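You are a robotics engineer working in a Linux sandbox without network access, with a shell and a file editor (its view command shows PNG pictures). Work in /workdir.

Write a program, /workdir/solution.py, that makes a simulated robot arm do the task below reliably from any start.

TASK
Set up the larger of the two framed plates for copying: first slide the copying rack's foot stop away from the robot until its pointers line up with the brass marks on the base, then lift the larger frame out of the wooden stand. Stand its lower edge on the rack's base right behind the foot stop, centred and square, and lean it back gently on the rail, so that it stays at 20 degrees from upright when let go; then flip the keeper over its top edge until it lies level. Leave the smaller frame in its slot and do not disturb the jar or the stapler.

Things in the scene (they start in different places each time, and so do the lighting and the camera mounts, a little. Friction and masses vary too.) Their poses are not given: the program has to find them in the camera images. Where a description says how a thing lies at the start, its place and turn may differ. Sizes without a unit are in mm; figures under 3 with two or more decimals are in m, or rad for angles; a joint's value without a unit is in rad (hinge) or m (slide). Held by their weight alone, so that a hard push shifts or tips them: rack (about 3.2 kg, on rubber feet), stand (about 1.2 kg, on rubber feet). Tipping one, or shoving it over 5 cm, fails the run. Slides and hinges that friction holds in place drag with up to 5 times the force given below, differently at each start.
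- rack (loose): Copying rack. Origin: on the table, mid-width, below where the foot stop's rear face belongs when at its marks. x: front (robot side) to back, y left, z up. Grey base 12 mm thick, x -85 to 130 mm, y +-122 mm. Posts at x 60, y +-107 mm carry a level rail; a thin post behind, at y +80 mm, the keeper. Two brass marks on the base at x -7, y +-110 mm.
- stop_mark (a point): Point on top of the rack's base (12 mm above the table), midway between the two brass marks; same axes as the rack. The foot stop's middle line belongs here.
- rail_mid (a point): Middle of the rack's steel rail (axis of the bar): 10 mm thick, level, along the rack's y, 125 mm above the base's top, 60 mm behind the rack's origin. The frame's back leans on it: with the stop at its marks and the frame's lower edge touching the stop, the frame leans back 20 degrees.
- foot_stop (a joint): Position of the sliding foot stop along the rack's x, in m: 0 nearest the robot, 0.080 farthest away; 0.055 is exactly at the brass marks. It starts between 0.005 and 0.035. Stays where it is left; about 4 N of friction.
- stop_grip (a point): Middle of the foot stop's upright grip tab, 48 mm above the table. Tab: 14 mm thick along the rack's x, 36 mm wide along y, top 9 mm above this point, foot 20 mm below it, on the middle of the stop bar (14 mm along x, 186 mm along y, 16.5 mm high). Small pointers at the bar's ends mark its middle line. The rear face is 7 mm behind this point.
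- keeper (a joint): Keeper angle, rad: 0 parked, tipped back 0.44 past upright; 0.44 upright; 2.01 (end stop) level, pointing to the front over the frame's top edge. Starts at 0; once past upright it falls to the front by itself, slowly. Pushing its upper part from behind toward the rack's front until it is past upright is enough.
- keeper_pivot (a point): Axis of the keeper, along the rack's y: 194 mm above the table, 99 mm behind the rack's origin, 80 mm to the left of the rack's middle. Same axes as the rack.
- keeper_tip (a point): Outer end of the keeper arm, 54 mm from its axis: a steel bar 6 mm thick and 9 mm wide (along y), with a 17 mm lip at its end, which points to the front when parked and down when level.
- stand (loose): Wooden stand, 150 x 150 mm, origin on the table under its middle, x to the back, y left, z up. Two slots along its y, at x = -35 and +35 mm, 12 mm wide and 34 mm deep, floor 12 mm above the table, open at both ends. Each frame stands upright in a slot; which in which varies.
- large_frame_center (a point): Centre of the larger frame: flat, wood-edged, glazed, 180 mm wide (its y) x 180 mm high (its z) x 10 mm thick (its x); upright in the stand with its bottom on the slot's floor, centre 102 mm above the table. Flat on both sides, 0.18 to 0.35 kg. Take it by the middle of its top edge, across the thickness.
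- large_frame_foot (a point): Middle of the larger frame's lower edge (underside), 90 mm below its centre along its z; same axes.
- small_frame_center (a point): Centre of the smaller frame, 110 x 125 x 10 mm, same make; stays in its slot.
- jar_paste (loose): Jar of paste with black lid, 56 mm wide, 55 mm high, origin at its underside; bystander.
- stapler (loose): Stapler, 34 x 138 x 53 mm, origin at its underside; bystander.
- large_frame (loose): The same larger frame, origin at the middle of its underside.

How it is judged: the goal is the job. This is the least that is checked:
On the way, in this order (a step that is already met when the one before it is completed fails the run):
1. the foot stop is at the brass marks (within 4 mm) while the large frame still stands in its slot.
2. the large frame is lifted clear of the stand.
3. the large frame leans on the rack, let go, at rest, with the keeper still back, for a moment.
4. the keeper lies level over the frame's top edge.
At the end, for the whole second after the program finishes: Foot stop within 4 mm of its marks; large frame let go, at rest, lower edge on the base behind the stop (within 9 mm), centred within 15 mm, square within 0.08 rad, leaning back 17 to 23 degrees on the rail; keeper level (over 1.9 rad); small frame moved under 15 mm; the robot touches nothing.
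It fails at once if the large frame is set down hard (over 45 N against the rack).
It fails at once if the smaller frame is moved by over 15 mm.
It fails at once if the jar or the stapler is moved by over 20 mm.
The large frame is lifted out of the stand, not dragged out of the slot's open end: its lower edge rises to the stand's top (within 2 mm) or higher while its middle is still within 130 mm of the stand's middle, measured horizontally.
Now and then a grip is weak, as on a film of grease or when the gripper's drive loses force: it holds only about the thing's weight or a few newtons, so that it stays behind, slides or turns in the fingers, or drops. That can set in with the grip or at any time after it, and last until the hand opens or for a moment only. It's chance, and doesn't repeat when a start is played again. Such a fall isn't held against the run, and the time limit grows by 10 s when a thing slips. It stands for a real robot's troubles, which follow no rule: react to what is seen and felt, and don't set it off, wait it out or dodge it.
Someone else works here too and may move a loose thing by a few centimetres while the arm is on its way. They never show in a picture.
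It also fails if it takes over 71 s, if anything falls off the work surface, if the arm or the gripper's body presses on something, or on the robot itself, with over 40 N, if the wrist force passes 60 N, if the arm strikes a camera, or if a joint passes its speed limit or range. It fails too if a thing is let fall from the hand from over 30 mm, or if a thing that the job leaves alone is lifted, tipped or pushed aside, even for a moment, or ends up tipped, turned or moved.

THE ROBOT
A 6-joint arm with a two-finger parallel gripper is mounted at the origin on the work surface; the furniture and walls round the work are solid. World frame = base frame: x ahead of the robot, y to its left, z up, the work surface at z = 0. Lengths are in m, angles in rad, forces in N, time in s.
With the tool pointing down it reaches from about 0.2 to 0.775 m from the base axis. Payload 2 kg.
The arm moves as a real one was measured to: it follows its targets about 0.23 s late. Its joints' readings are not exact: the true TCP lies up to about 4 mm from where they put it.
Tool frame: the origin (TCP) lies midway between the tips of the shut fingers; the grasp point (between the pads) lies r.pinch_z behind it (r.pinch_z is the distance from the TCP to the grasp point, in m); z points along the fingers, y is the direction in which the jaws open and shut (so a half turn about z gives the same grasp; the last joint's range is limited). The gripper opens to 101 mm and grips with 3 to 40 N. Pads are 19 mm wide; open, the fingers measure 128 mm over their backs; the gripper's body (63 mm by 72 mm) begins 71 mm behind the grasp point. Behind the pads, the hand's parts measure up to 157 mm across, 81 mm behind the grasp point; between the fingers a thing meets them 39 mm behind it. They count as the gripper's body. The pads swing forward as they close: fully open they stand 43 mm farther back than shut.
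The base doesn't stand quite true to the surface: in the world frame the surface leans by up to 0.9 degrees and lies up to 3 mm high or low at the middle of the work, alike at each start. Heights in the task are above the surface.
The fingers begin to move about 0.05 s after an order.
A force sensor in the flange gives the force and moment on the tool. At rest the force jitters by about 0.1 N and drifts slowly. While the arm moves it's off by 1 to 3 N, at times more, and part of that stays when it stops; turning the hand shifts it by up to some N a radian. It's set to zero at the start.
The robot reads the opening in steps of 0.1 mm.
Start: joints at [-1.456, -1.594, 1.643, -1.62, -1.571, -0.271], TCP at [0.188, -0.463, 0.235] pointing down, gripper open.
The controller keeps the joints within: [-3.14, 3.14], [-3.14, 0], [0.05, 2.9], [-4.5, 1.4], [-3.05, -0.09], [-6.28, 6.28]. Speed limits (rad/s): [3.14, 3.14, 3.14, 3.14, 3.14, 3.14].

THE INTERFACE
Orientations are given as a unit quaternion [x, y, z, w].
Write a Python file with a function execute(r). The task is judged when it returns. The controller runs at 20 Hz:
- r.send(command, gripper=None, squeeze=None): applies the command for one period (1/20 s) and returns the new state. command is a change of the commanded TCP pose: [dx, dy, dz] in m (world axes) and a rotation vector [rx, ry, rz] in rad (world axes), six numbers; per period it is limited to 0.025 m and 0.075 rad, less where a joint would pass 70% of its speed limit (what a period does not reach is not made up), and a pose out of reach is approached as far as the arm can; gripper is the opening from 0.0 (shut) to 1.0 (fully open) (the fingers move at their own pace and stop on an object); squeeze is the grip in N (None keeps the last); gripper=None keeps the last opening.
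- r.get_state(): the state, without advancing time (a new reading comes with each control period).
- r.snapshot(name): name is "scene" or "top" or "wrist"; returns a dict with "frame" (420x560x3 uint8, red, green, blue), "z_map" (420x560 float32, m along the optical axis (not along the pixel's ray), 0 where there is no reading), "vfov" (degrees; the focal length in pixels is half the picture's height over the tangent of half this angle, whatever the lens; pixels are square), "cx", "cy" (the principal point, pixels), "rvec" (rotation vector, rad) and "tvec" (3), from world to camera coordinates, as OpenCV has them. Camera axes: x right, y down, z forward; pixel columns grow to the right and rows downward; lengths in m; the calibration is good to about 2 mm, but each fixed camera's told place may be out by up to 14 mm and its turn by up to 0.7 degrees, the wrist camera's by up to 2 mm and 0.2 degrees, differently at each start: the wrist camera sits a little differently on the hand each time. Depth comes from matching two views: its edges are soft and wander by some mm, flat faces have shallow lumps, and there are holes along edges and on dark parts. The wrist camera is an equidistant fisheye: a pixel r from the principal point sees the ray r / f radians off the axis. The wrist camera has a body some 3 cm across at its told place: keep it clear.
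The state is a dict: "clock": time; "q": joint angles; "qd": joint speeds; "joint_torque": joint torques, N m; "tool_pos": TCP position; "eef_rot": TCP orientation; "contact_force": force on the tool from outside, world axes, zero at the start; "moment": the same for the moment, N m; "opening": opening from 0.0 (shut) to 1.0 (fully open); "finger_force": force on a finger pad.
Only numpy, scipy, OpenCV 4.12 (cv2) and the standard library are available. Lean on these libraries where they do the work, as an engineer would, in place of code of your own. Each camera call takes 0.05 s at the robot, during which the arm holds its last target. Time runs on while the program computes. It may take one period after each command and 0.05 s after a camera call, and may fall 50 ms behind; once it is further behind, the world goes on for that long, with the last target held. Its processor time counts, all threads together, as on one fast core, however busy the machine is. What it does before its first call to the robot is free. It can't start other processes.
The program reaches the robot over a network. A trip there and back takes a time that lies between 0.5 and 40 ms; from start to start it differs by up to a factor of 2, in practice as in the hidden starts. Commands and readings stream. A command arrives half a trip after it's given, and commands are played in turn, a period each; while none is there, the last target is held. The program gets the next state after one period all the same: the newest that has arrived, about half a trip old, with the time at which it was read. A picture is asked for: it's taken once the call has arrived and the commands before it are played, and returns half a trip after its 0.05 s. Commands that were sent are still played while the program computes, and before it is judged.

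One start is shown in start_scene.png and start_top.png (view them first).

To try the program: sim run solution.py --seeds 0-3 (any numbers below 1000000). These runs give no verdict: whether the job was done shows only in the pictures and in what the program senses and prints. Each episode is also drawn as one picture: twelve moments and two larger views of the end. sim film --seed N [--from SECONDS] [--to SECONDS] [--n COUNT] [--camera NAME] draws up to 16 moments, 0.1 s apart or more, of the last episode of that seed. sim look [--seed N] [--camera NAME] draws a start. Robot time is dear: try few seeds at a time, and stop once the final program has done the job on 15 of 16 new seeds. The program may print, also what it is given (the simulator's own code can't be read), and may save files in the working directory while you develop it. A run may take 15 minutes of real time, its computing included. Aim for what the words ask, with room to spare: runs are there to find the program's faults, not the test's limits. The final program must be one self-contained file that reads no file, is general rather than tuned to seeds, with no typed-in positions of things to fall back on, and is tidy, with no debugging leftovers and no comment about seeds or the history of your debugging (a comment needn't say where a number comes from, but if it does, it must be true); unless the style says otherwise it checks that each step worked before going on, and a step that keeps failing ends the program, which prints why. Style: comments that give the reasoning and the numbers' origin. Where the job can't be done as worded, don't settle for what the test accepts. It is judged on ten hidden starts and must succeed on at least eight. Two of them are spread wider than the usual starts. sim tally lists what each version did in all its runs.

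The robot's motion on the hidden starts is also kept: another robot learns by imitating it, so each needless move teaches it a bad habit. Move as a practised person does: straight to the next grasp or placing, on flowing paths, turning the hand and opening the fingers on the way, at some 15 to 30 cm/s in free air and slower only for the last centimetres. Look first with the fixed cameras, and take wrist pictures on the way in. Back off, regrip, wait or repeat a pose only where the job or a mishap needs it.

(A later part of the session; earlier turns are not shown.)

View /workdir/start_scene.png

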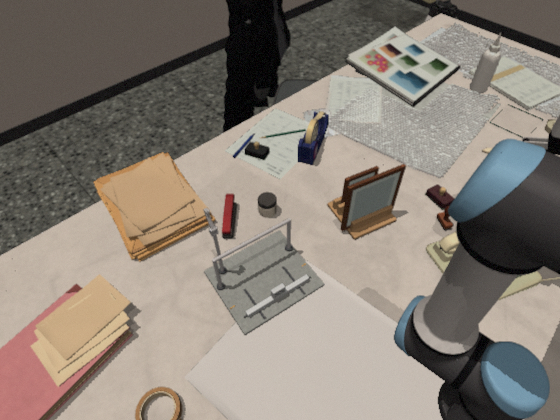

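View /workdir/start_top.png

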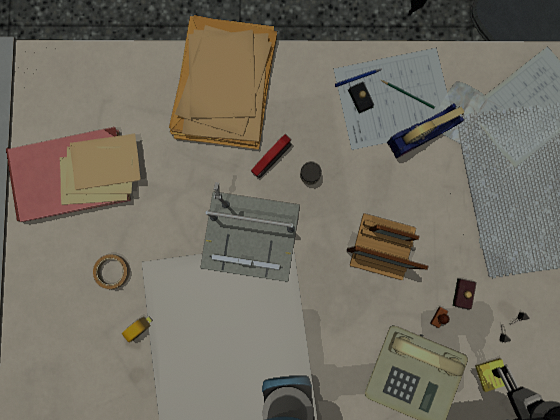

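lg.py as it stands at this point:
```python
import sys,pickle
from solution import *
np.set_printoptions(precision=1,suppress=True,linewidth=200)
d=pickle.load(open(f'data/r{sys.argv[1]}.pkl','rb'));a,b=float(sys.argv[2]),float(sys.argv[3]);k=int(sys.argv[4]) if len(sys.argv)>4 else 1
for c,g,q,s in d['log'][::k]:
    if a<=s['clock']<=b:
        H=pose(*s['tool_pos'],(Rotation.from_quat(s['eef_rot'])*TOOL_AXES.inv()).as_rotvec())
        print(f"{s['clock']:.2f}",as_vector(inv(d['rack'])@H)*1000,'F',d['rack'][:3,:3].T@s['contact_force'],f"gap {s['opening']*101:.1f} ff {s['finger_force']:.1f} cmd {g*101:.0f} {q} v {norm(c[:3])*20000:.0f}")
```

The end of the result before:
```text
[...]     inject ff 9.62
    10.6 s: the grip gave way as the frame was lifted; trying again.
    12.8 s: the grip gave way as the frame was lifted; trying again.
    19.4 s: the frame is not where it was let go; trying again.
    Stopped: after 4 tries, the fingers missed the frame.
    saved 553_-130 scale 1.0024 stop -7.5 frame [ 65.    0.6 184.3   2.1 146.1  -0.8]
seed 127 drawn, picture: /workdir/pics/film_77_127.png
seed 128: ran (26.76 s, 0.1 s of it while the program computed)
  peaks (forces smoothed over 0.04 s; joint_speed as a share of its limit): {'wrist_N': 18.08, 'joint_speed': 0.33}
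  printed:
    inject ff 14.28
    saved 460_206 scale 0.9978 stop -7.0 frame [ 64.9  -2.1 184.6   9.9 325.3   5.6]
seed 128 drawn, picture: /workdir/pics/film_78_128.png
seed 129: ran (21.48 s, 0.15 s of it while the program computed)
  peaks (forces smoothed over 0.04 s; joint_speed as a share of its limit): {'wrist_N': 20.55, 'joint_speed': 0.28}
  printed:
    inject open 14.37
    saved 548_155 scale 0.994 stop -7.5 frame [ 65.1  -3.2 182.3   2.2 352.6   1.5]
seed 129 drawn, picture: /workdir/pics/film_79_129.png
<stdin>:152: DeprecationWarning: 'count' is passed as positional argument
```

```bash
cd /workdir; python3 lg.py 609_-128 10.1 11.8;  grep -v while data/r553*.txt | sed -n 14,70p; python3 lg.py 553_-130 9.3 13.4 2; python3 lg.py 553_-130 16 20 2
```

```bash
cd /workdir; grep -v while data/r520*.txt | sed -n 16,52p; python3 lg.py 520_-202 10.2 19 3
```

View /workdir/pics/film_76_126.png

View /workdir/pics/film_77_127.png

```text
10.12 [-46.1 415.3 160.4   0.1   0.7 482.7] F [-0.1  0.2 -0.3] gap 36.9 ff 0.0 cmd 0 20.0 v 0
10.18 [-46.1 415.3 159.9   0.1   0.6 482.7] F [-0.   0.2 -0.3] gap 30.6 ff 0.0 cmd 0 20.0 v 0
10.22 [-46.1 415.3 159.6   0.1   0.6 482.7] F [0.  0.  0.1] gap 24.3 ff 0.0 cmd 0 20.0 v 0
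10.28 [-46.1 415.3 159.5   0.1   0.5 482.7] F [-0.1  0.1  0. ] gap 17.8 ff 0.0 cmd 0 20.0 v 0
10.32 [-46.1 415.3 159.3   0.1   0.5 482.7] F [ 0.1  0.  -0. ] gap 11.5 ff 0.0 cmd 0 20.0 v 0
10.38 [-46.  415.4 159.4   0.2   0.  482.6] F [0.5 0.2 2.5] gap 9.5 ff 18.7 cmd 0 20.0 v 0
10.43 [-46.  415.4 159.4   0.2  -0.  482.6] F [-0.   0.4  2.3] gap 9.5 ff 18.7 cmd 0 20.0 v 0
10.47 [-46.  415.4 159.4   0.2  -0.1 482.6] F [-0.1  0.1  2.6] gap 9.5 ff 18.7 cmd 0 20.0 v 23
10.53 [-46.  415.4 159.4   0.2  -0.  482.6] F [-0.   0.   1.2] gap 9.5 ff 18.5 cmd 0 20.0 v 47
10.57 [-46.1 415.3 159.6   0.1   0.5 482.6] F [ 0.4  0.  -1.6] gap 9.5 ff 18.1 cmd 0 20.0 v 70
10.62 [-46.2 415.3 160.2   0.1   0.9 482.6] F [ 0.6  0.1 -1.9] gap 9.5 ff 18.1 cmd 0 20.0 v 93
10.68 [-46.2 415.3 161.7   0.    1.1 482.6] F [ 1.3  0.5 -2.1] gap 9.5 ff 17.1 cmd 0 20.0 v 117
10.72 [-46.2 415.3 164.1   0.    1.2 482.6] F [ 0.7 -0.5 -1.9] gap 9.6 ff 15.7 cmd 0 20.0 v 140
10.78 [-46.1 415.3 167.5   0.    1.2 482.6] F [-0.  -0.4 -1.5] gap 9.6 ff 13.6 cmd 0 20.0 v 0
10.82 [-46.  415.4 171.5   0.1   0.9 482.6] F [-0.2  0.3 -0.4] gap 9.5 ff 13.7 cmd 0 20.0 v 0
10.88 [-46.  415.4 175.1   0.1   0.5 482.6] F [ 0.9 -0.7 -0.7] gap 9.3 ff 13.8 cmd 0 20.0 v 0
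10.93 [-45.9 415.4 177.8   0.2   0.3 482.7] F [-0.1  0.4 -1.4] gap 9.3 ff 13.8 cmd 0 20.0 v 0
10.97 [-46.  415.4 179.7   0.2   0.3 482.7] F [ 0.4  0.  -1.2] gap 9.2 ff 13.8 cmd 0 20.0 v 0
11.07 [-46.  415.4 181.8   0.1   0.4 482.6] F [ 0.2 -0.2 -1.4] gap 9.2 ff 13.8 cmd 0 20.0 v 4
11.12 [-46.  415.4 182.4   0.1   0.5 482.6] F [ 0.2  0.4 -1.1] gap 9.2 ff 13.8 cmd 0 20.0 v 8
11.18 [-46.1 415.4 182.7   0.1   0.5 482.7] F [ 0.1  0.  -1.4] gap 9.2 ff 13.8 cmd 0 20.0 v 13
11.22 [-46.  415.4 182.8   0.1   0.5 482.7] F [ 0.1  0.  -1.6] gap 9.2 ff 13.8 cmd 0 20.0 v 13
11.28 [-45.9 415.4 182.8   0.1   0.4 482.6] F [-0.1 -0.   0.5] gap 9.2 ff 14.1 cmd 0 20.0 v 13
11.32 [-45.8 415.5 182.7   0.2   0.1 482.6] F [-0.2 -0.1  1.1] gap 9.2 ff 14.2 cmd 0 20.0 v 13
11.38 [-45.7 415.5 182.3   0.2  -0.  482.6] F [ 0.2 -0.   1. ] gap 9.2 ff 14.3 cmd 0 20.0 v 9
11.43 [-45.6 415.6 181.9   0.2   0.  482.6] F [ 0.3 -0.1  1. ] gap 9.2 ff 14.5 cmd 0 20.0 v 5
11.47 [-45.5 415.7 181.4   0.2   0.1 482.7] F [0.  0.1 1.5] gap 9.2 ff 14.8 cmd 0 20.0 v 1
11.53 [-45.4 415.7 181.    0.2   0.1 482.6] F [-0.4 -0.2  1.6] gap 9.2 ff 15.0 cmd 0 20.0 v 0
11.57 [-45.4 415.7 180.7   0.2   0.1 482.6] F [-0.4 -0.3  1.5] gap 9.2 ff 15.2 cmd 0 20.0 v 0
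11.62 [-45.3 415.8 180.4   0.2   0.2 482.6] F [-0.2  0.2  1.7] gap 9.2 ff 15.3 cmd 22 20.0 v 18
11.68 [-45.4 415.8 180.2   0.1   0.4 482.6] F [ 0. -0.  0.] gap 14.1 ff 0.0 cmd 22 20.0 v 0
11.72 [-45.4 415.8 180.2   0.1   0.4 482.6] F [ 0. -0. -0.] gap 20.5 ff 0.0 cmd 22 20.0 v 0
11.78 [-45.4 415.8 180.3   0.1   0.3 482.6] F [-0.3 -0.1  0.2] gap 22.0 ff 0.0 cmd 22 20.0 v 0
7.42 > take_frame
7.47 #14 look_at_frame hand [-26.9 197.5 241.9]  frame- [ -29.2  263.8  194.1   12.7    0.2 -101.3]
7.57 #15 look_at_frame hand [-27.4 220.4 244.5]  frame* [ -31.4  252.2  193.5    0.     0.  -130.4]
7.92 #16 look_at_frame hand [-29.1 257.3 243.5]  frame* [ -31.4  252.6  193.4    0.     0.  -129.2]
8.28 #17 look_at_frame hand [-29.9 257.7 212.2]  frame* [ -31.5  252.9  193.5    0.     0.  -130. ]
9.28 > lift
9.93 #18 look_at_grip hand [-31.4 252.9 188. ]  held [ 0.5 -0.5  5.7  0.   0.   0. ]
10.62 > take_frame
10.68 #19 look_at_frame hand [-31.8 253.4 188.5]  frame* [ -31.6  251.8  193.9    0.     0.  -129.2]
11.68 > lift
12.18 #20 look_at_grip hand [-31.6 251.8 174.3]  held [ 0.3  0.1 19.2  0.   0.   0. ]
12.82 > take_frame
12.88 #21 look_at_frame hand [-31.8 251.7 175.3]  frame* [ -30.8  252.3  194.3    0.     0.  -132. ]
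13.68 > lift
14.18 #22 look_at_grip hand [-30.9 252.4 183.9]  held [ 0.5 -0.4 31.8  0.   0.   0. ]
14.18 > carry
14.53 #23 look_at_grip hand [-30.1 247.1 220.3]  held [ 0.4 -0.5 32.   0.   0.   0. ]
14.93 #24 look_at_grip hand [-21.2 182.9 232.4]  held [ 0.4 -0.3 31.9  0.   0.   0. ]
15.28 #25 look_at_grip hand [-12.4 113.6 231.8]  held [ 0.3 -0.2 31.9  0.   0.   0. ]
15.53 > set_down
15.68 #26 look_at_grip hand [ -2.   40.  232.7]  held [ 0.3 -0.4 31.9  0.   0.   0. ]
16.08 #27 look_at_grip hand [ 24.9   2.7 227.1]  held [ 0.4 -0.2 31.9  0.   0.   0. ]
16.44 #28 look_at_grip hand [ 51.2  -0.6 213.3]  held [ 0.4 -0.4 31.9  0.   0.   0. ]
16.84 #29 look_at_grip hand [ 49.   -0.3 187.7]  held [ 0.4 -0.4 31.9  0.   0.   0. ]
17.94 > lean_back
17.94 #30 look_at_grip hand [ 41.    0.5 157.1]  held [ 0.5 -0.5 32.   0.   0.   0. ]
18.99 > check_leaning
19.44 #31 look_at_frame hand [ 60.3   0.3 170.7]  frame- [ 64.5   0.  183.6   0.5 337.7   0.1]
19.44 > recover_frame
19.44 > back_off
20.59 > take_frame
20.69 #33 look_at_frame hand [ 87.8  -0.1 250.1]  frame* [ 65.2   0.7 183.5   1.5 146.1   0.3]
21.05 #34 look_at_frame hand [ 86.4  -0.2 245.4]  frame* [ 65.2   0.7 183.6   1.3 146.1   1.4]
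21.45 #35 look_at_frame hand [ 74.3  -0.1 209.8]  frame* [ 65.    0.6 184.3   2.1 146.1  -0.8]
9.38 [ -31.2  252.7  162.1    0.6    0.4 -130.4] F [-0.1  0.3  2.2] gap 9.5 ff 17.9 cmd 0 20.0 v 47
9.47 [ -31.5  252.7  163.     0.7    1.3 -130.3] F [ 0.1 -0.  -1.8] gap 9.5 ff 17.5 cmd 0 20.0 v 93
9.57 [ -31.5  252.7  166.9    0.7    1.5 -130.3] F [ 1.  -1.  -3.1] gap 9.5 ff 17.5 cmd 0 20.0 v 140
9.68 [ -31.4  252.7  174.6    0.7    1.5 -130.3] F [ 1.1  0.  -2.3] gap 9.5 ff 14.7 cmd 0 20.0 v 0
9.78 [ -31.1  252.6  183.6    0.6    0.7 -130.4] F [ 1.1 -0.3 -1.9] gap 9.2 ff 14.7 cmd 0 20.0 v 0
9.88 [ -31.1  252.6  188.8    0.6    0.5 -130.3] F [ 0.8 -0.9 -1.2] gap 9.1 ff 14.7 cmd 0 20.0 v 0
10.03 [ -31.2  252.6  192.     0.6    0.7 -130.4] F [ 0.5 -0.1 -1.8] gap 8.8 ff 14.7 cmd 0 20.0 v 4
10.12 [ -31.3  252.7  192.6    0.6    0.8 -130.4] F [ 0.4  0.5 -1.8] gap 8.8 ff 14.7 cmd 0 20.0 v 11
10.22 [ -31.3  252.7  192.6    0.5    0.6 -130.4] F [ 0.4 -0.3  0.8] gap 8.8 ff 15.0 cmd 0 20.0 v 11
10.32 [ -31.3  252.8  192.2    0.5    0.3 -130.4] F [0.2 0.1 1.1] gap 8.8 ff 15.4 cmd 0 20.0 v 7
10.43 [ -31.4  253.   191.4    0.5    0.3 -130.4] F [ 0.5 -0.1  1.4] gap 8.8 ff 16.0 cmd 0 20.0 v 0
10.53 [ -31.5  253.1  190.8    0.5    0.3 -130.4] F [ 0.2 -0.   1.2] gap 8.8 ff 16.5 cmd 22 20.0 v 19
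10.62 [ -31.6  253.1  190.6    0.6    0.6 -130.4] F [ 0.6 -0.1 -0.4] gap 20.2 ff 0.0 cmd 22 20.0 v 0
10.78 [ -31.5  253.1  190.9    0.5    0.4 -130.4] F [ 0.5  0.1 -0.4] gap 22.0 ff 0.0 cmd 22 20.0 v 23
10.88 [ -31.4  253.   190.6    0.5    0.2 -130.4] F [ 0.6 -0.3 -0.5] gap 22.0 ff 0.0 cmd 22 20.0 v 60
10.97 [ -31.4  252.9  188.4    0.5    0.  -130.3] F [ 0.9 -0.4 -0.2] gap 22.0 ff 0.0 cmd 22 20.0 v 87
11.07 [ -31.3  252.6  183.7    0.5    0.  -130.2] F [0.7 0.2 0.9] gap 22.0 ff 0.0 cmd 22 20.0 v 73
11.18 [ -31.3  252.3  177.     0.6    0.4 -130. ] F [1.4 0.3 0.5] gap 22.0 ff 0.0 cmd 22 20.0 v 37
11.28 [ -31.3  252.   170.8    0.6    0.7 -129.8] F [0.9 0.5 0.3] gap 22.0 ff 0.0 cmd 22 20.0 v 10
11.38 [ -31.4  251.8  166.4    0.6    0.9 -129.7] F [ 0.6  0.2 -0.6] gap 22.0 ff 0.0 cmd 22 20.0 v 0
11.47 [ -31.3  251.6  164.1    0.6    0.9 -129.7] F [ 1.2  0.7 -0.2] gap 22.0 ff 0.0 cmd 0 20.0 v 0
11.57 [ -31.3  251.6  163.     0.6    0.8 -129.6] F [ 0.4 -0.1  1.6] gap 10.6 ff 0.8 cmd 0 20.0 v 0
11.68 [ -31.1  251.5  162.9    0.5   -0.3 -129.6] F [-0.7  0.4  8.3] gap 9.5 ff 18.2 cmd 0 20.0 v 0
11.78 [ -31.   251.5  163.     0.5   -0.6 -129.6] F [-1.1  0.4  8.1] gap 9.5 ff 18.2 cmd 0 20.0 v 47
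11.88 [ -31.5  251.6  163.4    0.7    1.2 -129.6] F [ 0.5  0.4 -2.4] gap 9.5 ff 17.1 cmd 0 20.0 v 93
11.97 [ -31.5  251.6  167.3    0.7    1.5 -129.6] F [-0.2 -1.  -2.2] gap 9.6 ff 14.3 cmd 0 20.0 v 0
12.07 [ -31.3  251.5  173.     0.6    0.9 -129.6] F [ 0.7 -1.1 -1.2] gap 9.6 ff 12.2 cmd 0 20.0 v 0
12.18 [ -31.3  251.5  176.5    0.6    0.8 -129.6] F [ 0.7 -0.2 -1. ] gap 9.5 ff 12.3 cmd 0 20.0 v 0
12.32 [ -31.3  251.5  178.7    0.6    0.9 -129.6] F [ 0.6 -0.2 -2. ] gap 9.5 ff 12.3 cmd 0 20.0 v 8
12.43 [ -31.3  251.5  179.     0.6    0.8 -129.6] F [ 0.3 -0.3 -1.1] gap 9.5 ff 12.4 cmd 0 20.0 v 9
12.53 [ -31.3  251.5  178.8    0.6    0.5 -129.6] F [ 0.1 -0.2  0.5] gap 9.5 ff 12.6 cmd 0 20.0 v 9
12.62 [ -31.4  251.4  178.2    0.6    0.4 -129.6] F [ 0.7 -0.2  1.2] gap 9.5 ff 12.9 cmd 0 20.0 v 1
12.72 [ -31.5  251.5  177.6    0.6    0.5 -129.6] F [ 0.3 -0.1  0.9] gap 9.5 ff 13.2 cmd 22 20.0 v 20
12.82 [ -31.6  251.5  177.4    0.6    0.7 -129.6] F [ 0.3  0.1 -0.2] gap 20.7 ff 0.0 cmd 22 20.0 v 0
12.98 [ -31.5  251.5  177.7    0.6    0.5 -129.6] F [ 0.5 -0.3 -0.2] gap 22.0 ff 0.0 cmd 22 20.0 v 23
13.08 [ -31.4  251.5  177.5    0.6    0.3 -129.7] F [ 0.8 -0.  -0.2] gap 22.0 ff 0.0 cmd 22 20.0 v 50
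13.18 [ -31.3  251.6  175.6    0.5    0.2 -130. ] F [0.4 0.7 0.2] gap 22.0 ff 0.0 cmd 22 20.0 v 51
13.28 [ -31.1  251.7  172.1    0.6    0.5 -130.7] F [ 1.6 -0.3 -0.3] gap 22.0 ff 0.0 cmd 22 20.0 v 28
13.38 [ -30.9  251.9  168.2    0.6    0.6 -131.4] F [ 0.7 -0.5 -0.9] gap 22.0 ff 0.0 cmd 22 20.0 v 1
16.03 [ 20.6   2.2 230.7   2.1  83.4  -3.5] F [-0.3 -1.9 -3.3] gap 9.5 ff 17.4 cmd 0 20.0 v 119
16.19 [ 38.   -1.  225.4   2.7 159.7  -1.8] F [ 1.6  0.2 -3.6] gap 9.5 ff 17.4 cmd 0 20.0 v 80
16.29 [ 45.5  -1.4 221.8   2.3 195.3  -0.9] F [ 1.3  0.3 -3.4] gap 9.5 ff 17.4 cmd 0 20.0 v 66
16.39 [ 50.7  -1.5 217.4   1.7 221.7  -0.4] F [ 1.1 -0.1 -2.2] gap 9.5 ff 17.4 cmd 0 20.0 v 90
16.54 [ 52.9  -1.3 208.1   1.3 241.9   0. ] F [ 0.5 -0.3 -3.7] gap 9.5 ff 17.4 cmd 0 20.0 v 90
16.64 [ 52.5  -1.2 202.1   1.1 247.    0.1] F [ 1.1  0.7 -3.1] gap 9.5 ff 17.4 cmd 0 20.0 v 78
16.74 [ 51.1  -1.  195.3   0.9 249.2   0. ] F [ 0.  -0.4 -2.6] gap 9.5 ff 17.4 cmd 0 20.0 v 65
16.84 [ 49.5  -0.6 188.4   0.9 250.1   0.1] F [ 1.1  0.9 -3.8] gap 9.5 ff 17.4 cmd 0 20.0 v 52
16.99 [ 47.   -0.1 179.8   0.8 250.7   0.1] F [ 0.4  0.6 -2.8] gap 9.5 ff 17.4 cmd 0 20.0 v 50
17.09 [ 45.7   0.1 175.5   0.6 250.5   0.1] F [-0.2 -0.2 -2.6] gap 9.5 ff 17.4 cmd 0 20.0 v 44
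17.19 [ 44.4   0.2 171.2   0.4 250.4   0. ] F [ 0.9  0.1 -3. ] gap 9.5 ff 17.4 cmd 0 20.0 v 27
17.29 [ 43.1   0.3 167.3   0.2 250.4   0. ] F [ 0.3 -0.3 -2.9] gap 9.5 ff 17.4 cmd 0 20.0 v 11
17.39 [ 42.1   0.3 164.4   0.  250.3  -0. ] F [ 0.7 -0.  -2.7] gap 9.5 ff 17.4 cmd 0 20.0 v 4
17.49 [ 41.6   0.3 162.7  -0.2 250.2  -0.1] F [ 0.5  0.1 -3.4] gap 9.5 ff 17.4 cmd 0 20.0 v 8
17.59 [ 41.3   0.4 161.5  -0.3 250.1  -0.1] F [ 0.4 -0.1 -3.1] gap 9.5 ff 17.4 cmd 0 20.0 v 12
17.69 [ 41.2   0.4 160.5  -0.3 250.   -0.1] F [ 0.9 -0.3 -3.3] gap 9.5 ff 17.4 cmd 0 20.0 v 12
17.79 [ 41.1   0.4 159.4  -0.4 250.   -0.1] F [ 0.2 -0.1 -3.1] gap 9.5 ff 17.4 cmd 0 20.0 v 12
17.89 [ 41.1   0.4 158.3  -0.4 250.   -0.1] F [ 0.3  0.2 -2.6] gap 9.5 ff 17.4 cmd 0 20.0 v 12
18.04 [ 41.5   0.3 157.6  -1.4 248.   -0.1] F [ 2.2  1.6 14.1] gap 9.5 ff 19.5 cmd 0 20.0 v 49
18.14 [ 41.6   0.4 157.6  -1.5 248.7   0. ] F [1.1 1.5 9.6] gap 9.5 ff 18.9 cmd 0 20.0 v 20
18.24 [ 42.1   0.4 157.6  -1.  254.2  -0.1] F [0.7 1.5 4.1] gap 9.5 ff 18.3 cmd 0 20.0 v 30
18.34 [ 43.5   0.4 157.3  -0.6 265.3  -0.1] F [0.5 0.8 0.5] gap 9.5 ff 17.9 cmd 0 20.0 v 36
18.44 [ 45.9   0.4 156.7  -0.3 282.1  -0.2] F [ 0.6  0.8 -0.5] gap 9.5 ff 17.7 cmd 0 20.0 v 26
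18.54 [ 48.6   0.4 155.9  -0.2 301.4  -0.2] F [ 1.   1.1 -0.2] gap 9.5 ff 17.6 cmd 0 20.0 v 16
18.64 [ 51.1   0.4 155.1  -0.2 318.6  -0.2] F [ 0.2  0.5 -2.2] gap 9.5 ff 17.6 cmd 0 20.0 v 3
18.74 [ 52.8   0.4 154.7  -0.2 330.7  -0.1] F [-0.5  0.6 -1.7] gap 9.5 ff 17.6 cmd 0 20.0 v 0
18.84 [ 53.7   0.4 154.4  -0.3 337.3  -0.1] F [-0.   0.5 -1.9] gap 9.5 ff 17.7 cmd 0 20.0 v 0
18.94 [ 54.2   0.4 154.3  -0.4 340.3  -0.1] F [ 0.1  0.  -0.2] gap 14.6 ff 0.0 cmd 30 20.0 v 0
19.04 [ 54.4   0.4 154.3  -0.5 341.5  -0.1] F [ 0.5  0.3 -0. ] gap 27.3 ff 0.0 cmd 30 20.0 v 23
19.14 [ 54.5   0.4 154.7  -0.5 342.1  -0.1] F [-0.  -0.1 -0.1] gap 29.9 ff 0.0 cmd 30 20.0 v 70
19.24 [ 55.4   0.4 157.   -0.3 342.3  -0.1] F [ 0.1  0.4 -0.9] gap 29.9 ff 0.0 cmd 30 20.0 v 117
19.34 [ 57.3   0.3 162.5  -0.3 342.   -0.1] F [ 0.6  0.4 -0.7] gap 29.9 ff 0.0 cmd 30 20.0 v 140
19.44 [ 60.5   0.2 171.5  -0.3 341.1  -0.1] F [ 0.5  0.6 -0.3] gap 29.9 ff 0.0 cmd 30 20.0 v 119
19.59 [ 66.   -0.1 186.7  -0.5 339.1  -0.1] F [ 0.5  0.4 -0.6] gap 35.0 ff 0.0 cmd 42 20.0 v 72
19.69 [ 68.7  -0.1 194.8  -0.5 338.4  -0.1] F [-0.4 -0.3  0. ] gap 42.0 ff 0.0 cmd 42 20.0 v 49
19.79 [ 71.   -0.1 201.5  -0.4 337.8  -0.1] F [ 0.7  0.4 -0.3] gap 42.0 ff 0.0 cmd 42 20.0 v 70
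19.89 [ 73.   -0.1 207.5  -0.3 337.6  -0.1] F [ 0.9  0.3 -1.1] gap 42.0 ff 0.0 cmd 42 20.0 v 117
19.99 [ 75.6  -0.1 214.8  -0.1 337.7  -0.1] F [-0.1  0.1 -0.4] gap 42.0 ff 0.0 cmd 42 20.0 v 127
```

```text
7.73 #15 look_at_frame hand [ 72.1 337.5 243.6]  frame* [  76.4  343.4  193.7   -0.    -0.  -494.8]
8.13 #16 look_at_frame hand [ 75.5 341.4 205.7]  frame* [  75.6  342.6  193.8   -0.    -0.  -492.7]
9.03 > lift
9.53 #17 look_at_grip hand [ 75.6 342.6 183.4]  held [ 0.5 -0.2 33.5  0.   0.   0. ]
9.53 > carry
9.93 #18 look_at_grip hand [ 71.6 333.4 222.8]  held [ 0.5 -1.2 33.5  0.   0.   0. ]
10.28 #19 look_at_grip hand [ 47.6 276.2 230.9]  held [ 0.5 -0.6 33.6  0.   0.   0. ]
10.54 > recover_frame
10.84 #20 look_at_grip hand [  9.6 183.  231.4]  held [ 0.5 -0.6 33.6  0.   0.   0. ]
10.84 > lift
10.94 > carry
11.19 #21 look_at_grip hand [  7.7 176.6 235.3]  held [ 0.5 -0.6 33.6  0.   0.   0. ]
11.59 #22 look_at_grip hand [  6.  126.6 236. ]  held [ 0.5 -0.6 33.6  0.   0.   0. ]
11.89 > set_down
11.94 #23 look_at_grip hand [  3.3  57.7 232.2]  held [ 0.5 -0.6 33.6  0.   0.   0. ]
12.34 #24 look_at_grip hand [ 14.8   6.1 228.5]  held [ 0.5 -0.6 33.6  0.   0.   0. ]
12.70 #25 look_at_grip hand [ 41.7  -0.1 224.1]  held [ 0.5 -0.6 33.6  0.   0.   0. ]
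17.50 > lean_back
17.50 #26 look_at_grip hand [ 41.1   0.7 148.9]  held [ 0.5 -0.6 33.6  0.   0.   0. ]
17.50 > recover_frame
17.85 #27 look_at_grip hand [ 41.1   0.7 148.7]  held [ 0.5 -0.6 33.6  0.   0.   0. ]
17.85 > lift
17.95 #28 look_at_grip hand [ 41.1   0.7 148.8]  held [ 0.5 -0.6 33.6  0.   0.   0. ]
18.10 > take_frame
18.15 #29 look_at_frame hand [ 41.2   0.7 149.5]  frame- [ 50.    0.1 181.8   0.  250.1   0. ]
18.25 #30 look_at_frame hand [ 41.2   0.7 149.5]  frame- [ 50.    0.1 181.8   0.  250.1   0. ]
18.36 #31 look_at_frame hand [ 41.1   0.7 149.4]  frame- [ 50.    0.1 181.8   0.  250.1   0. ]
18.46 #32 look_at_frame hand [ 41.1   0.7 149.4]  frame- [ 50.    0.1 181.8   0.  250.1   0. ]
18.56 #33 look_at_frame hand [ 41.1   0.7 149.4]  frame- [ 50.    0.1 181.8   0.  250.1   0. ]
18.66 #34 look_at_frame hand [ 41.1   0.7 149.3]  frame- [ 50.    0.1 181.8   0.  250.1   0. ]
18.76 #35 look_at_frame hand [ 41.1   0.7 149.3]  frame- [ 50.    0.1 181.8   0.  250.1   0. ]
18.87 #36 look_at_frame hand [ 41.1   0.7 149.3]  frame- [ 50.    0.1 181.8   0.  250.1   0. ]
18.97 #37 look_at_frame hand [ 41.1   0.7 149.3]  frame- [ 50.    0.1 181.8   0.  250.1   0. ]
19.07 #38 look_at_frame hand [ 41.1   0.7 149.3]  frame- [ 50.    0.1 181.8   0.  250.1   0. ]
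19.17 #39 look_at_frame hand [ 41.1   0.7 149.3]  frame- [ 50.    0.1 181.8   0.  250.1   0. ]
19.27 #40 look_at_frame hand [ 41.1   0.7 149.3]  frame- [ 50.    0.1 181.8   0.  250.1   0. ]
19.37 #41 look_at_frame hand [ 41.1   0.7 149.3]  frame- [ 50.    0.1 181.8   0.  250.1   0. ]
10.28 [  48.1  276.5  231.3   -0.4    0.1 -398.1] F [-1.4 -0.9 -2.5] gap 9.5 ff 17.3 cmd 0 20.0 v 270
10.49 [  30.2  234.2  231.9   -0.5   -0.4 -337.7] F [-1.2 -0.2  0.5] gap 10.6 ff 0.0 cmd 0 20.0 v 248
10.64 [  18.2  204.4  231.9   -0.7   -0.5 -294.5] F [ 0.7 -0.9  0.1] gap 5.5 ff 0.0 cmd 42 20.0 v 0
10.79 [  11.1  186.2  231.8   -0.7   -0.4 -268.8] F [-0.  -0.7  0.8] gap 24.6 ff 0.0 cmd 42 20.0 v 0
10.99 [   8.2  179.4  231.9   -0.6   -0.3 -258.1] F [-0.4  0.6 -0.1] gap 42.0 ff 0.0 cmd 42 20.0 v 54
11.14 [   8.   178.2  234.2   -0.5   -0.2 -256.1] F [-0.5  0.2 -0.2] gap 42.0 ff 0.0 cmd 42 20.0 v 118
11.34 [   8.   167.5  239.5   -0.6   -0.6 -240.8] F [0.  0.2 0.4] gap 42.0 ff 0.0 cmd 42 40.0 v 270
11.49 [   7.2  146.8  239.5   -0.4   -0.9 -210.8] F [1.1 0.2 0.5] gap 42.0 ff 0.0 cmd 42 40.0 v 249
11.69 [   5.   104.1  235.6    0.8   -1.  -150.8] F [-0.1 -0.   0.1] gap 42.0 ff 0.0 cmd 42 40.0 v 224
11.84 [   3.8   76.1  233.8    1.4   -1.2 -110.7] F [0.8 0.8 1. ] gap 42.0 ff 0.0 cmd 42 40.0 v 220
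12.04 [  3.6  36.9 233.    1.2   0.2 -55.2] F [-0.7 -0.9  0.7] gap 42.0 ff 0.0 cmd 42 40.0 v 132
12.19 [  5.7  16.5 232.    0.8  12.9 -26.7] F [-0.6  0.1 -0. ] gap 42.0 ff 0.0 cmd 42 40.0 v 118
12.34 [ 15.    4.7 229.4   1.2  57.8 -10.8] F [-0.1 -0.2 -0.1] gap 42.0 ff 0.0 cmd 42 40.0 v 140
12.55 [ 34.3  -0.1 223.6   2.3 146.7  -3.1] F [ 0.3 -0.7 -0.5] gap 42.0 ff 0.0 cmd 42 40.0 v 0
12.70 [ 41.8  -0.6 224.6   1.3 180.5  -1.1] F [-0.  -0.2  0.1] gap 42.0 ff 0.0 cmd 42 40.0 v 0
12.90 [ 44.6  -0.7 225.8   0.5 194.1  -0.6] F [-0.4 -0.3  0.7] gap 42.0 ff 0.0 cmd 42 40.0 v 25
13.05 [ 46.6  -0.5 225.7   0.3 203.2  -0.5] F [-0.5  0.6  0.6] gap 42.0 ff 0.0 cmd 42 40.0 v 46
13.20 [ 50.9  -0.2 224.7   0.2 220.5  -0.4] F [0.2 0.8 0. ] gap 42.0 ff 0.0 cmd 42 40.0 v 21
13.35 [ 55.1   0.3 223.6   0.2 237.4  -0.1] F [ 0.7 -0.2 -0. ] gap 42.0 ff 0.0 cmd 42 40.0 v 7
13.50 [ 57.2   0.5 222.6   0.1 246.    0. ] F [ 0.2 -0.1  0.2] gap 42.0 ff 0.0 cmd 42 40.0 v 17
13.65 [ 57.5   0.6 221.    0.  248.8   0. ] F [-0.4 -0.   0.3] gap 42.0 ff 0.0 cmd 42 40.0 v 20
13.80 [ 57.1   0.6 218.6   0.  249.7  -0. ] F [ 0.4 -0.3  0.7] gap 42.0 ff 0.0 cmd 42 40.0 v 20
13.95 [ 56.6   0.6 215.9  -0.  249.9   0. ] F [0.3 0.  0.8] gap 42.0 ff 0.0 cmd 42 40.0 v 20
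14.10 [ 55.9   0.6 213.   -0.  250.    0. ] F [-0.4 -0.1 -0.5] gap 42.0 ff 0.0 cmd 42 40.0 v 20
14.25 [ 55.2   0.7 210.1   0.  250.    0. ] F [ 0.5 -0.4  0.2] gap 42.0 ff 0.0 cmd 42 40.0 v 20
14.40 [ 54.6   0.7 207.2  -0.  250.    0. ] F [ 0.7 -0.3  0.2] gap 42.0 ff 0.0 cmd 42 40.0 v 20
14.55 [ 53.9   0.7 204.2  -0.  250.   -0. ] F [ 0.  -0.1  0.7] gap 42.0 ff 0.0 cmd 42 40.0 v 20
14.70 [ 53.2   0.7 201.3  -0.  250.   -0. ] F [ 0.7 -0.   0.7] gap 42.0 ff 0.0 cmd 42 40.0 v 20
14.85 [ 52.5   0.7 198.4   0.  250.    0. ] F [ 1.1 -0.7  0.5] gap 42.0 ff 0.0 cmd 42 40.0 v 20
15.00 [ 51.9   0.7 195.5   0.  250.   -0. ] F [ 0.4 -0.2 -0.1] gap 42.0 ff 0.0 cmd 42 40.0 v 20
15.15 [ 51.2   0.7 192.5   0.  250.    0. ] F [ 0.2 -0.1  0.7] gap 42.0 ff 0.0 cmd 42 40.0 v 20
15.30 [ 50.5   0.7 189.6  -0.  250.   -0. ] F [-0.4 -0.   1.1] gap 42.0 ff 0.0 cmd 42 40.0 v 20
15.45 [ 49.8   0.7 186.7   0.  250.    0. ] F [ 0.2 -0.   1. ] gap 42.0 ff 0.0 cmd 42 40.0 v 20
15.60 [ 49.2   0.7 183.8   0.  250.    0. ] F [ 0.4 -0.3  0.7] gap 42.0 ff 0.0 cmd 42 40.0 v 20
15.75 [ 48.5   0.7 180.9  -0.  250.    0. ] F [ 0.4 -0.5  0.3] gap 42.0 ff 0.0 cmd 42 40.0 v 20
15.90 [ 47.8   0.7 177.9  -0.  250.    0. ] F [0.6 0.2 1.1] gap 42.0 ff 0.0 cmd 42 40.0 v 20
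16.05 [ 47.1   0.7 175.    0.  250.    0. ] F [ 0.1 -0.3 -0.2] gap 42.0 ff 0.0 cmd 42 40.0 v 20
16.20 [ 46.5   0.7 172.1  -0.  250.    0. ] F [ 0.5 -0.6  0.3] gap 42.0 ff 0.0 cmd 42 40.0 v 20
16.35 [ 45.8   0.7 169.1   0.  250.   -0. ] F [-0.4  0.   0.3] gap 42.0 ff 0.0 cmd 42 40.0 v 20
16.50 [ 45.1   0.7 166.2   0.  250.    0. ] F [0.2 0.  0.6] gap 42.0 ff 0.0 cmd 42 40.0 v 20
16.65 [ 44.4   0.7 163.3  -0.  250.   -0. ] F [ 0.1 -0.1  0.6] gap 42.0 ff 0.0 cmd 42 40.0 v 20
16.80 [ 43.8   0.7 160.4   0.  250.   -0. ] F [0.4 0.6 0.5] gap 42.0 ff 0.0 cmd 42 40.0 v 20
16.95 [ 43.1   0.7 157.5  -0.  250.    0. ] F [ 0.3 -0.3  0.4] gap 42.0 ff 0.0 cmd 42 40.0 v 20
17.10 [ 42.4   0.7 154.5   0.  250.    0. ] F [ 0.5 -0.2  0. ] gap 42.0 ff 0.0 cmd 42 40.0 v 19
17.25 [ 41.8   0.7 151.7   0.  250.    0. ] F [ 0.1 -0.3  0.2] gap 42.0 ff 0.0 cmd 42 40.0 v 9
17.40 [ 41.3   0.7 149.6   0.  250.1  -0. ] F [0.5 0.3 0.5] gap 42.0 ff 0.0 cmd 42 40.0 v 0
17.60 [ 41.    0.7 148.5   0.  250.   -0. ] F [0.3 0.1 0.2] gap 42.0 ff 0.0 cmd 42 40.0 v 14
17.75 [ 41.    0.7 148.6   0.  250.   -0. ] F [ 0.4 -0.1  0.1] gap 42.0 ff 0.0 cmd 42 40.0 v 0
17.95 [ 41.1   0.7 148.8   0.  250.   -0. ] F [ 0.2 -0.3  0.5] gap 42.0 ff 0.0 cmd 42 40.0 v 23
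18.15 [ 41.2   0.7 149.5   0.  250.    0. ] F [0.1 0.  0.5] gap 42.0 ff 0.0 cmd 22 40.0 v 5
18.46 [ 41.1   0.7 149.4   0.  250.1   0. ] F [ 0.4 -0.   0.1] gap 22.0 ff 0.0 cmd 22 40.0 v 0
18.76 [ 41.1   0.7 149.3   0.  250.1   0. ] F [-0.  -0.1  0.1] gap 22.0 ff 0.0 cmd 22 40.0 v 0
```

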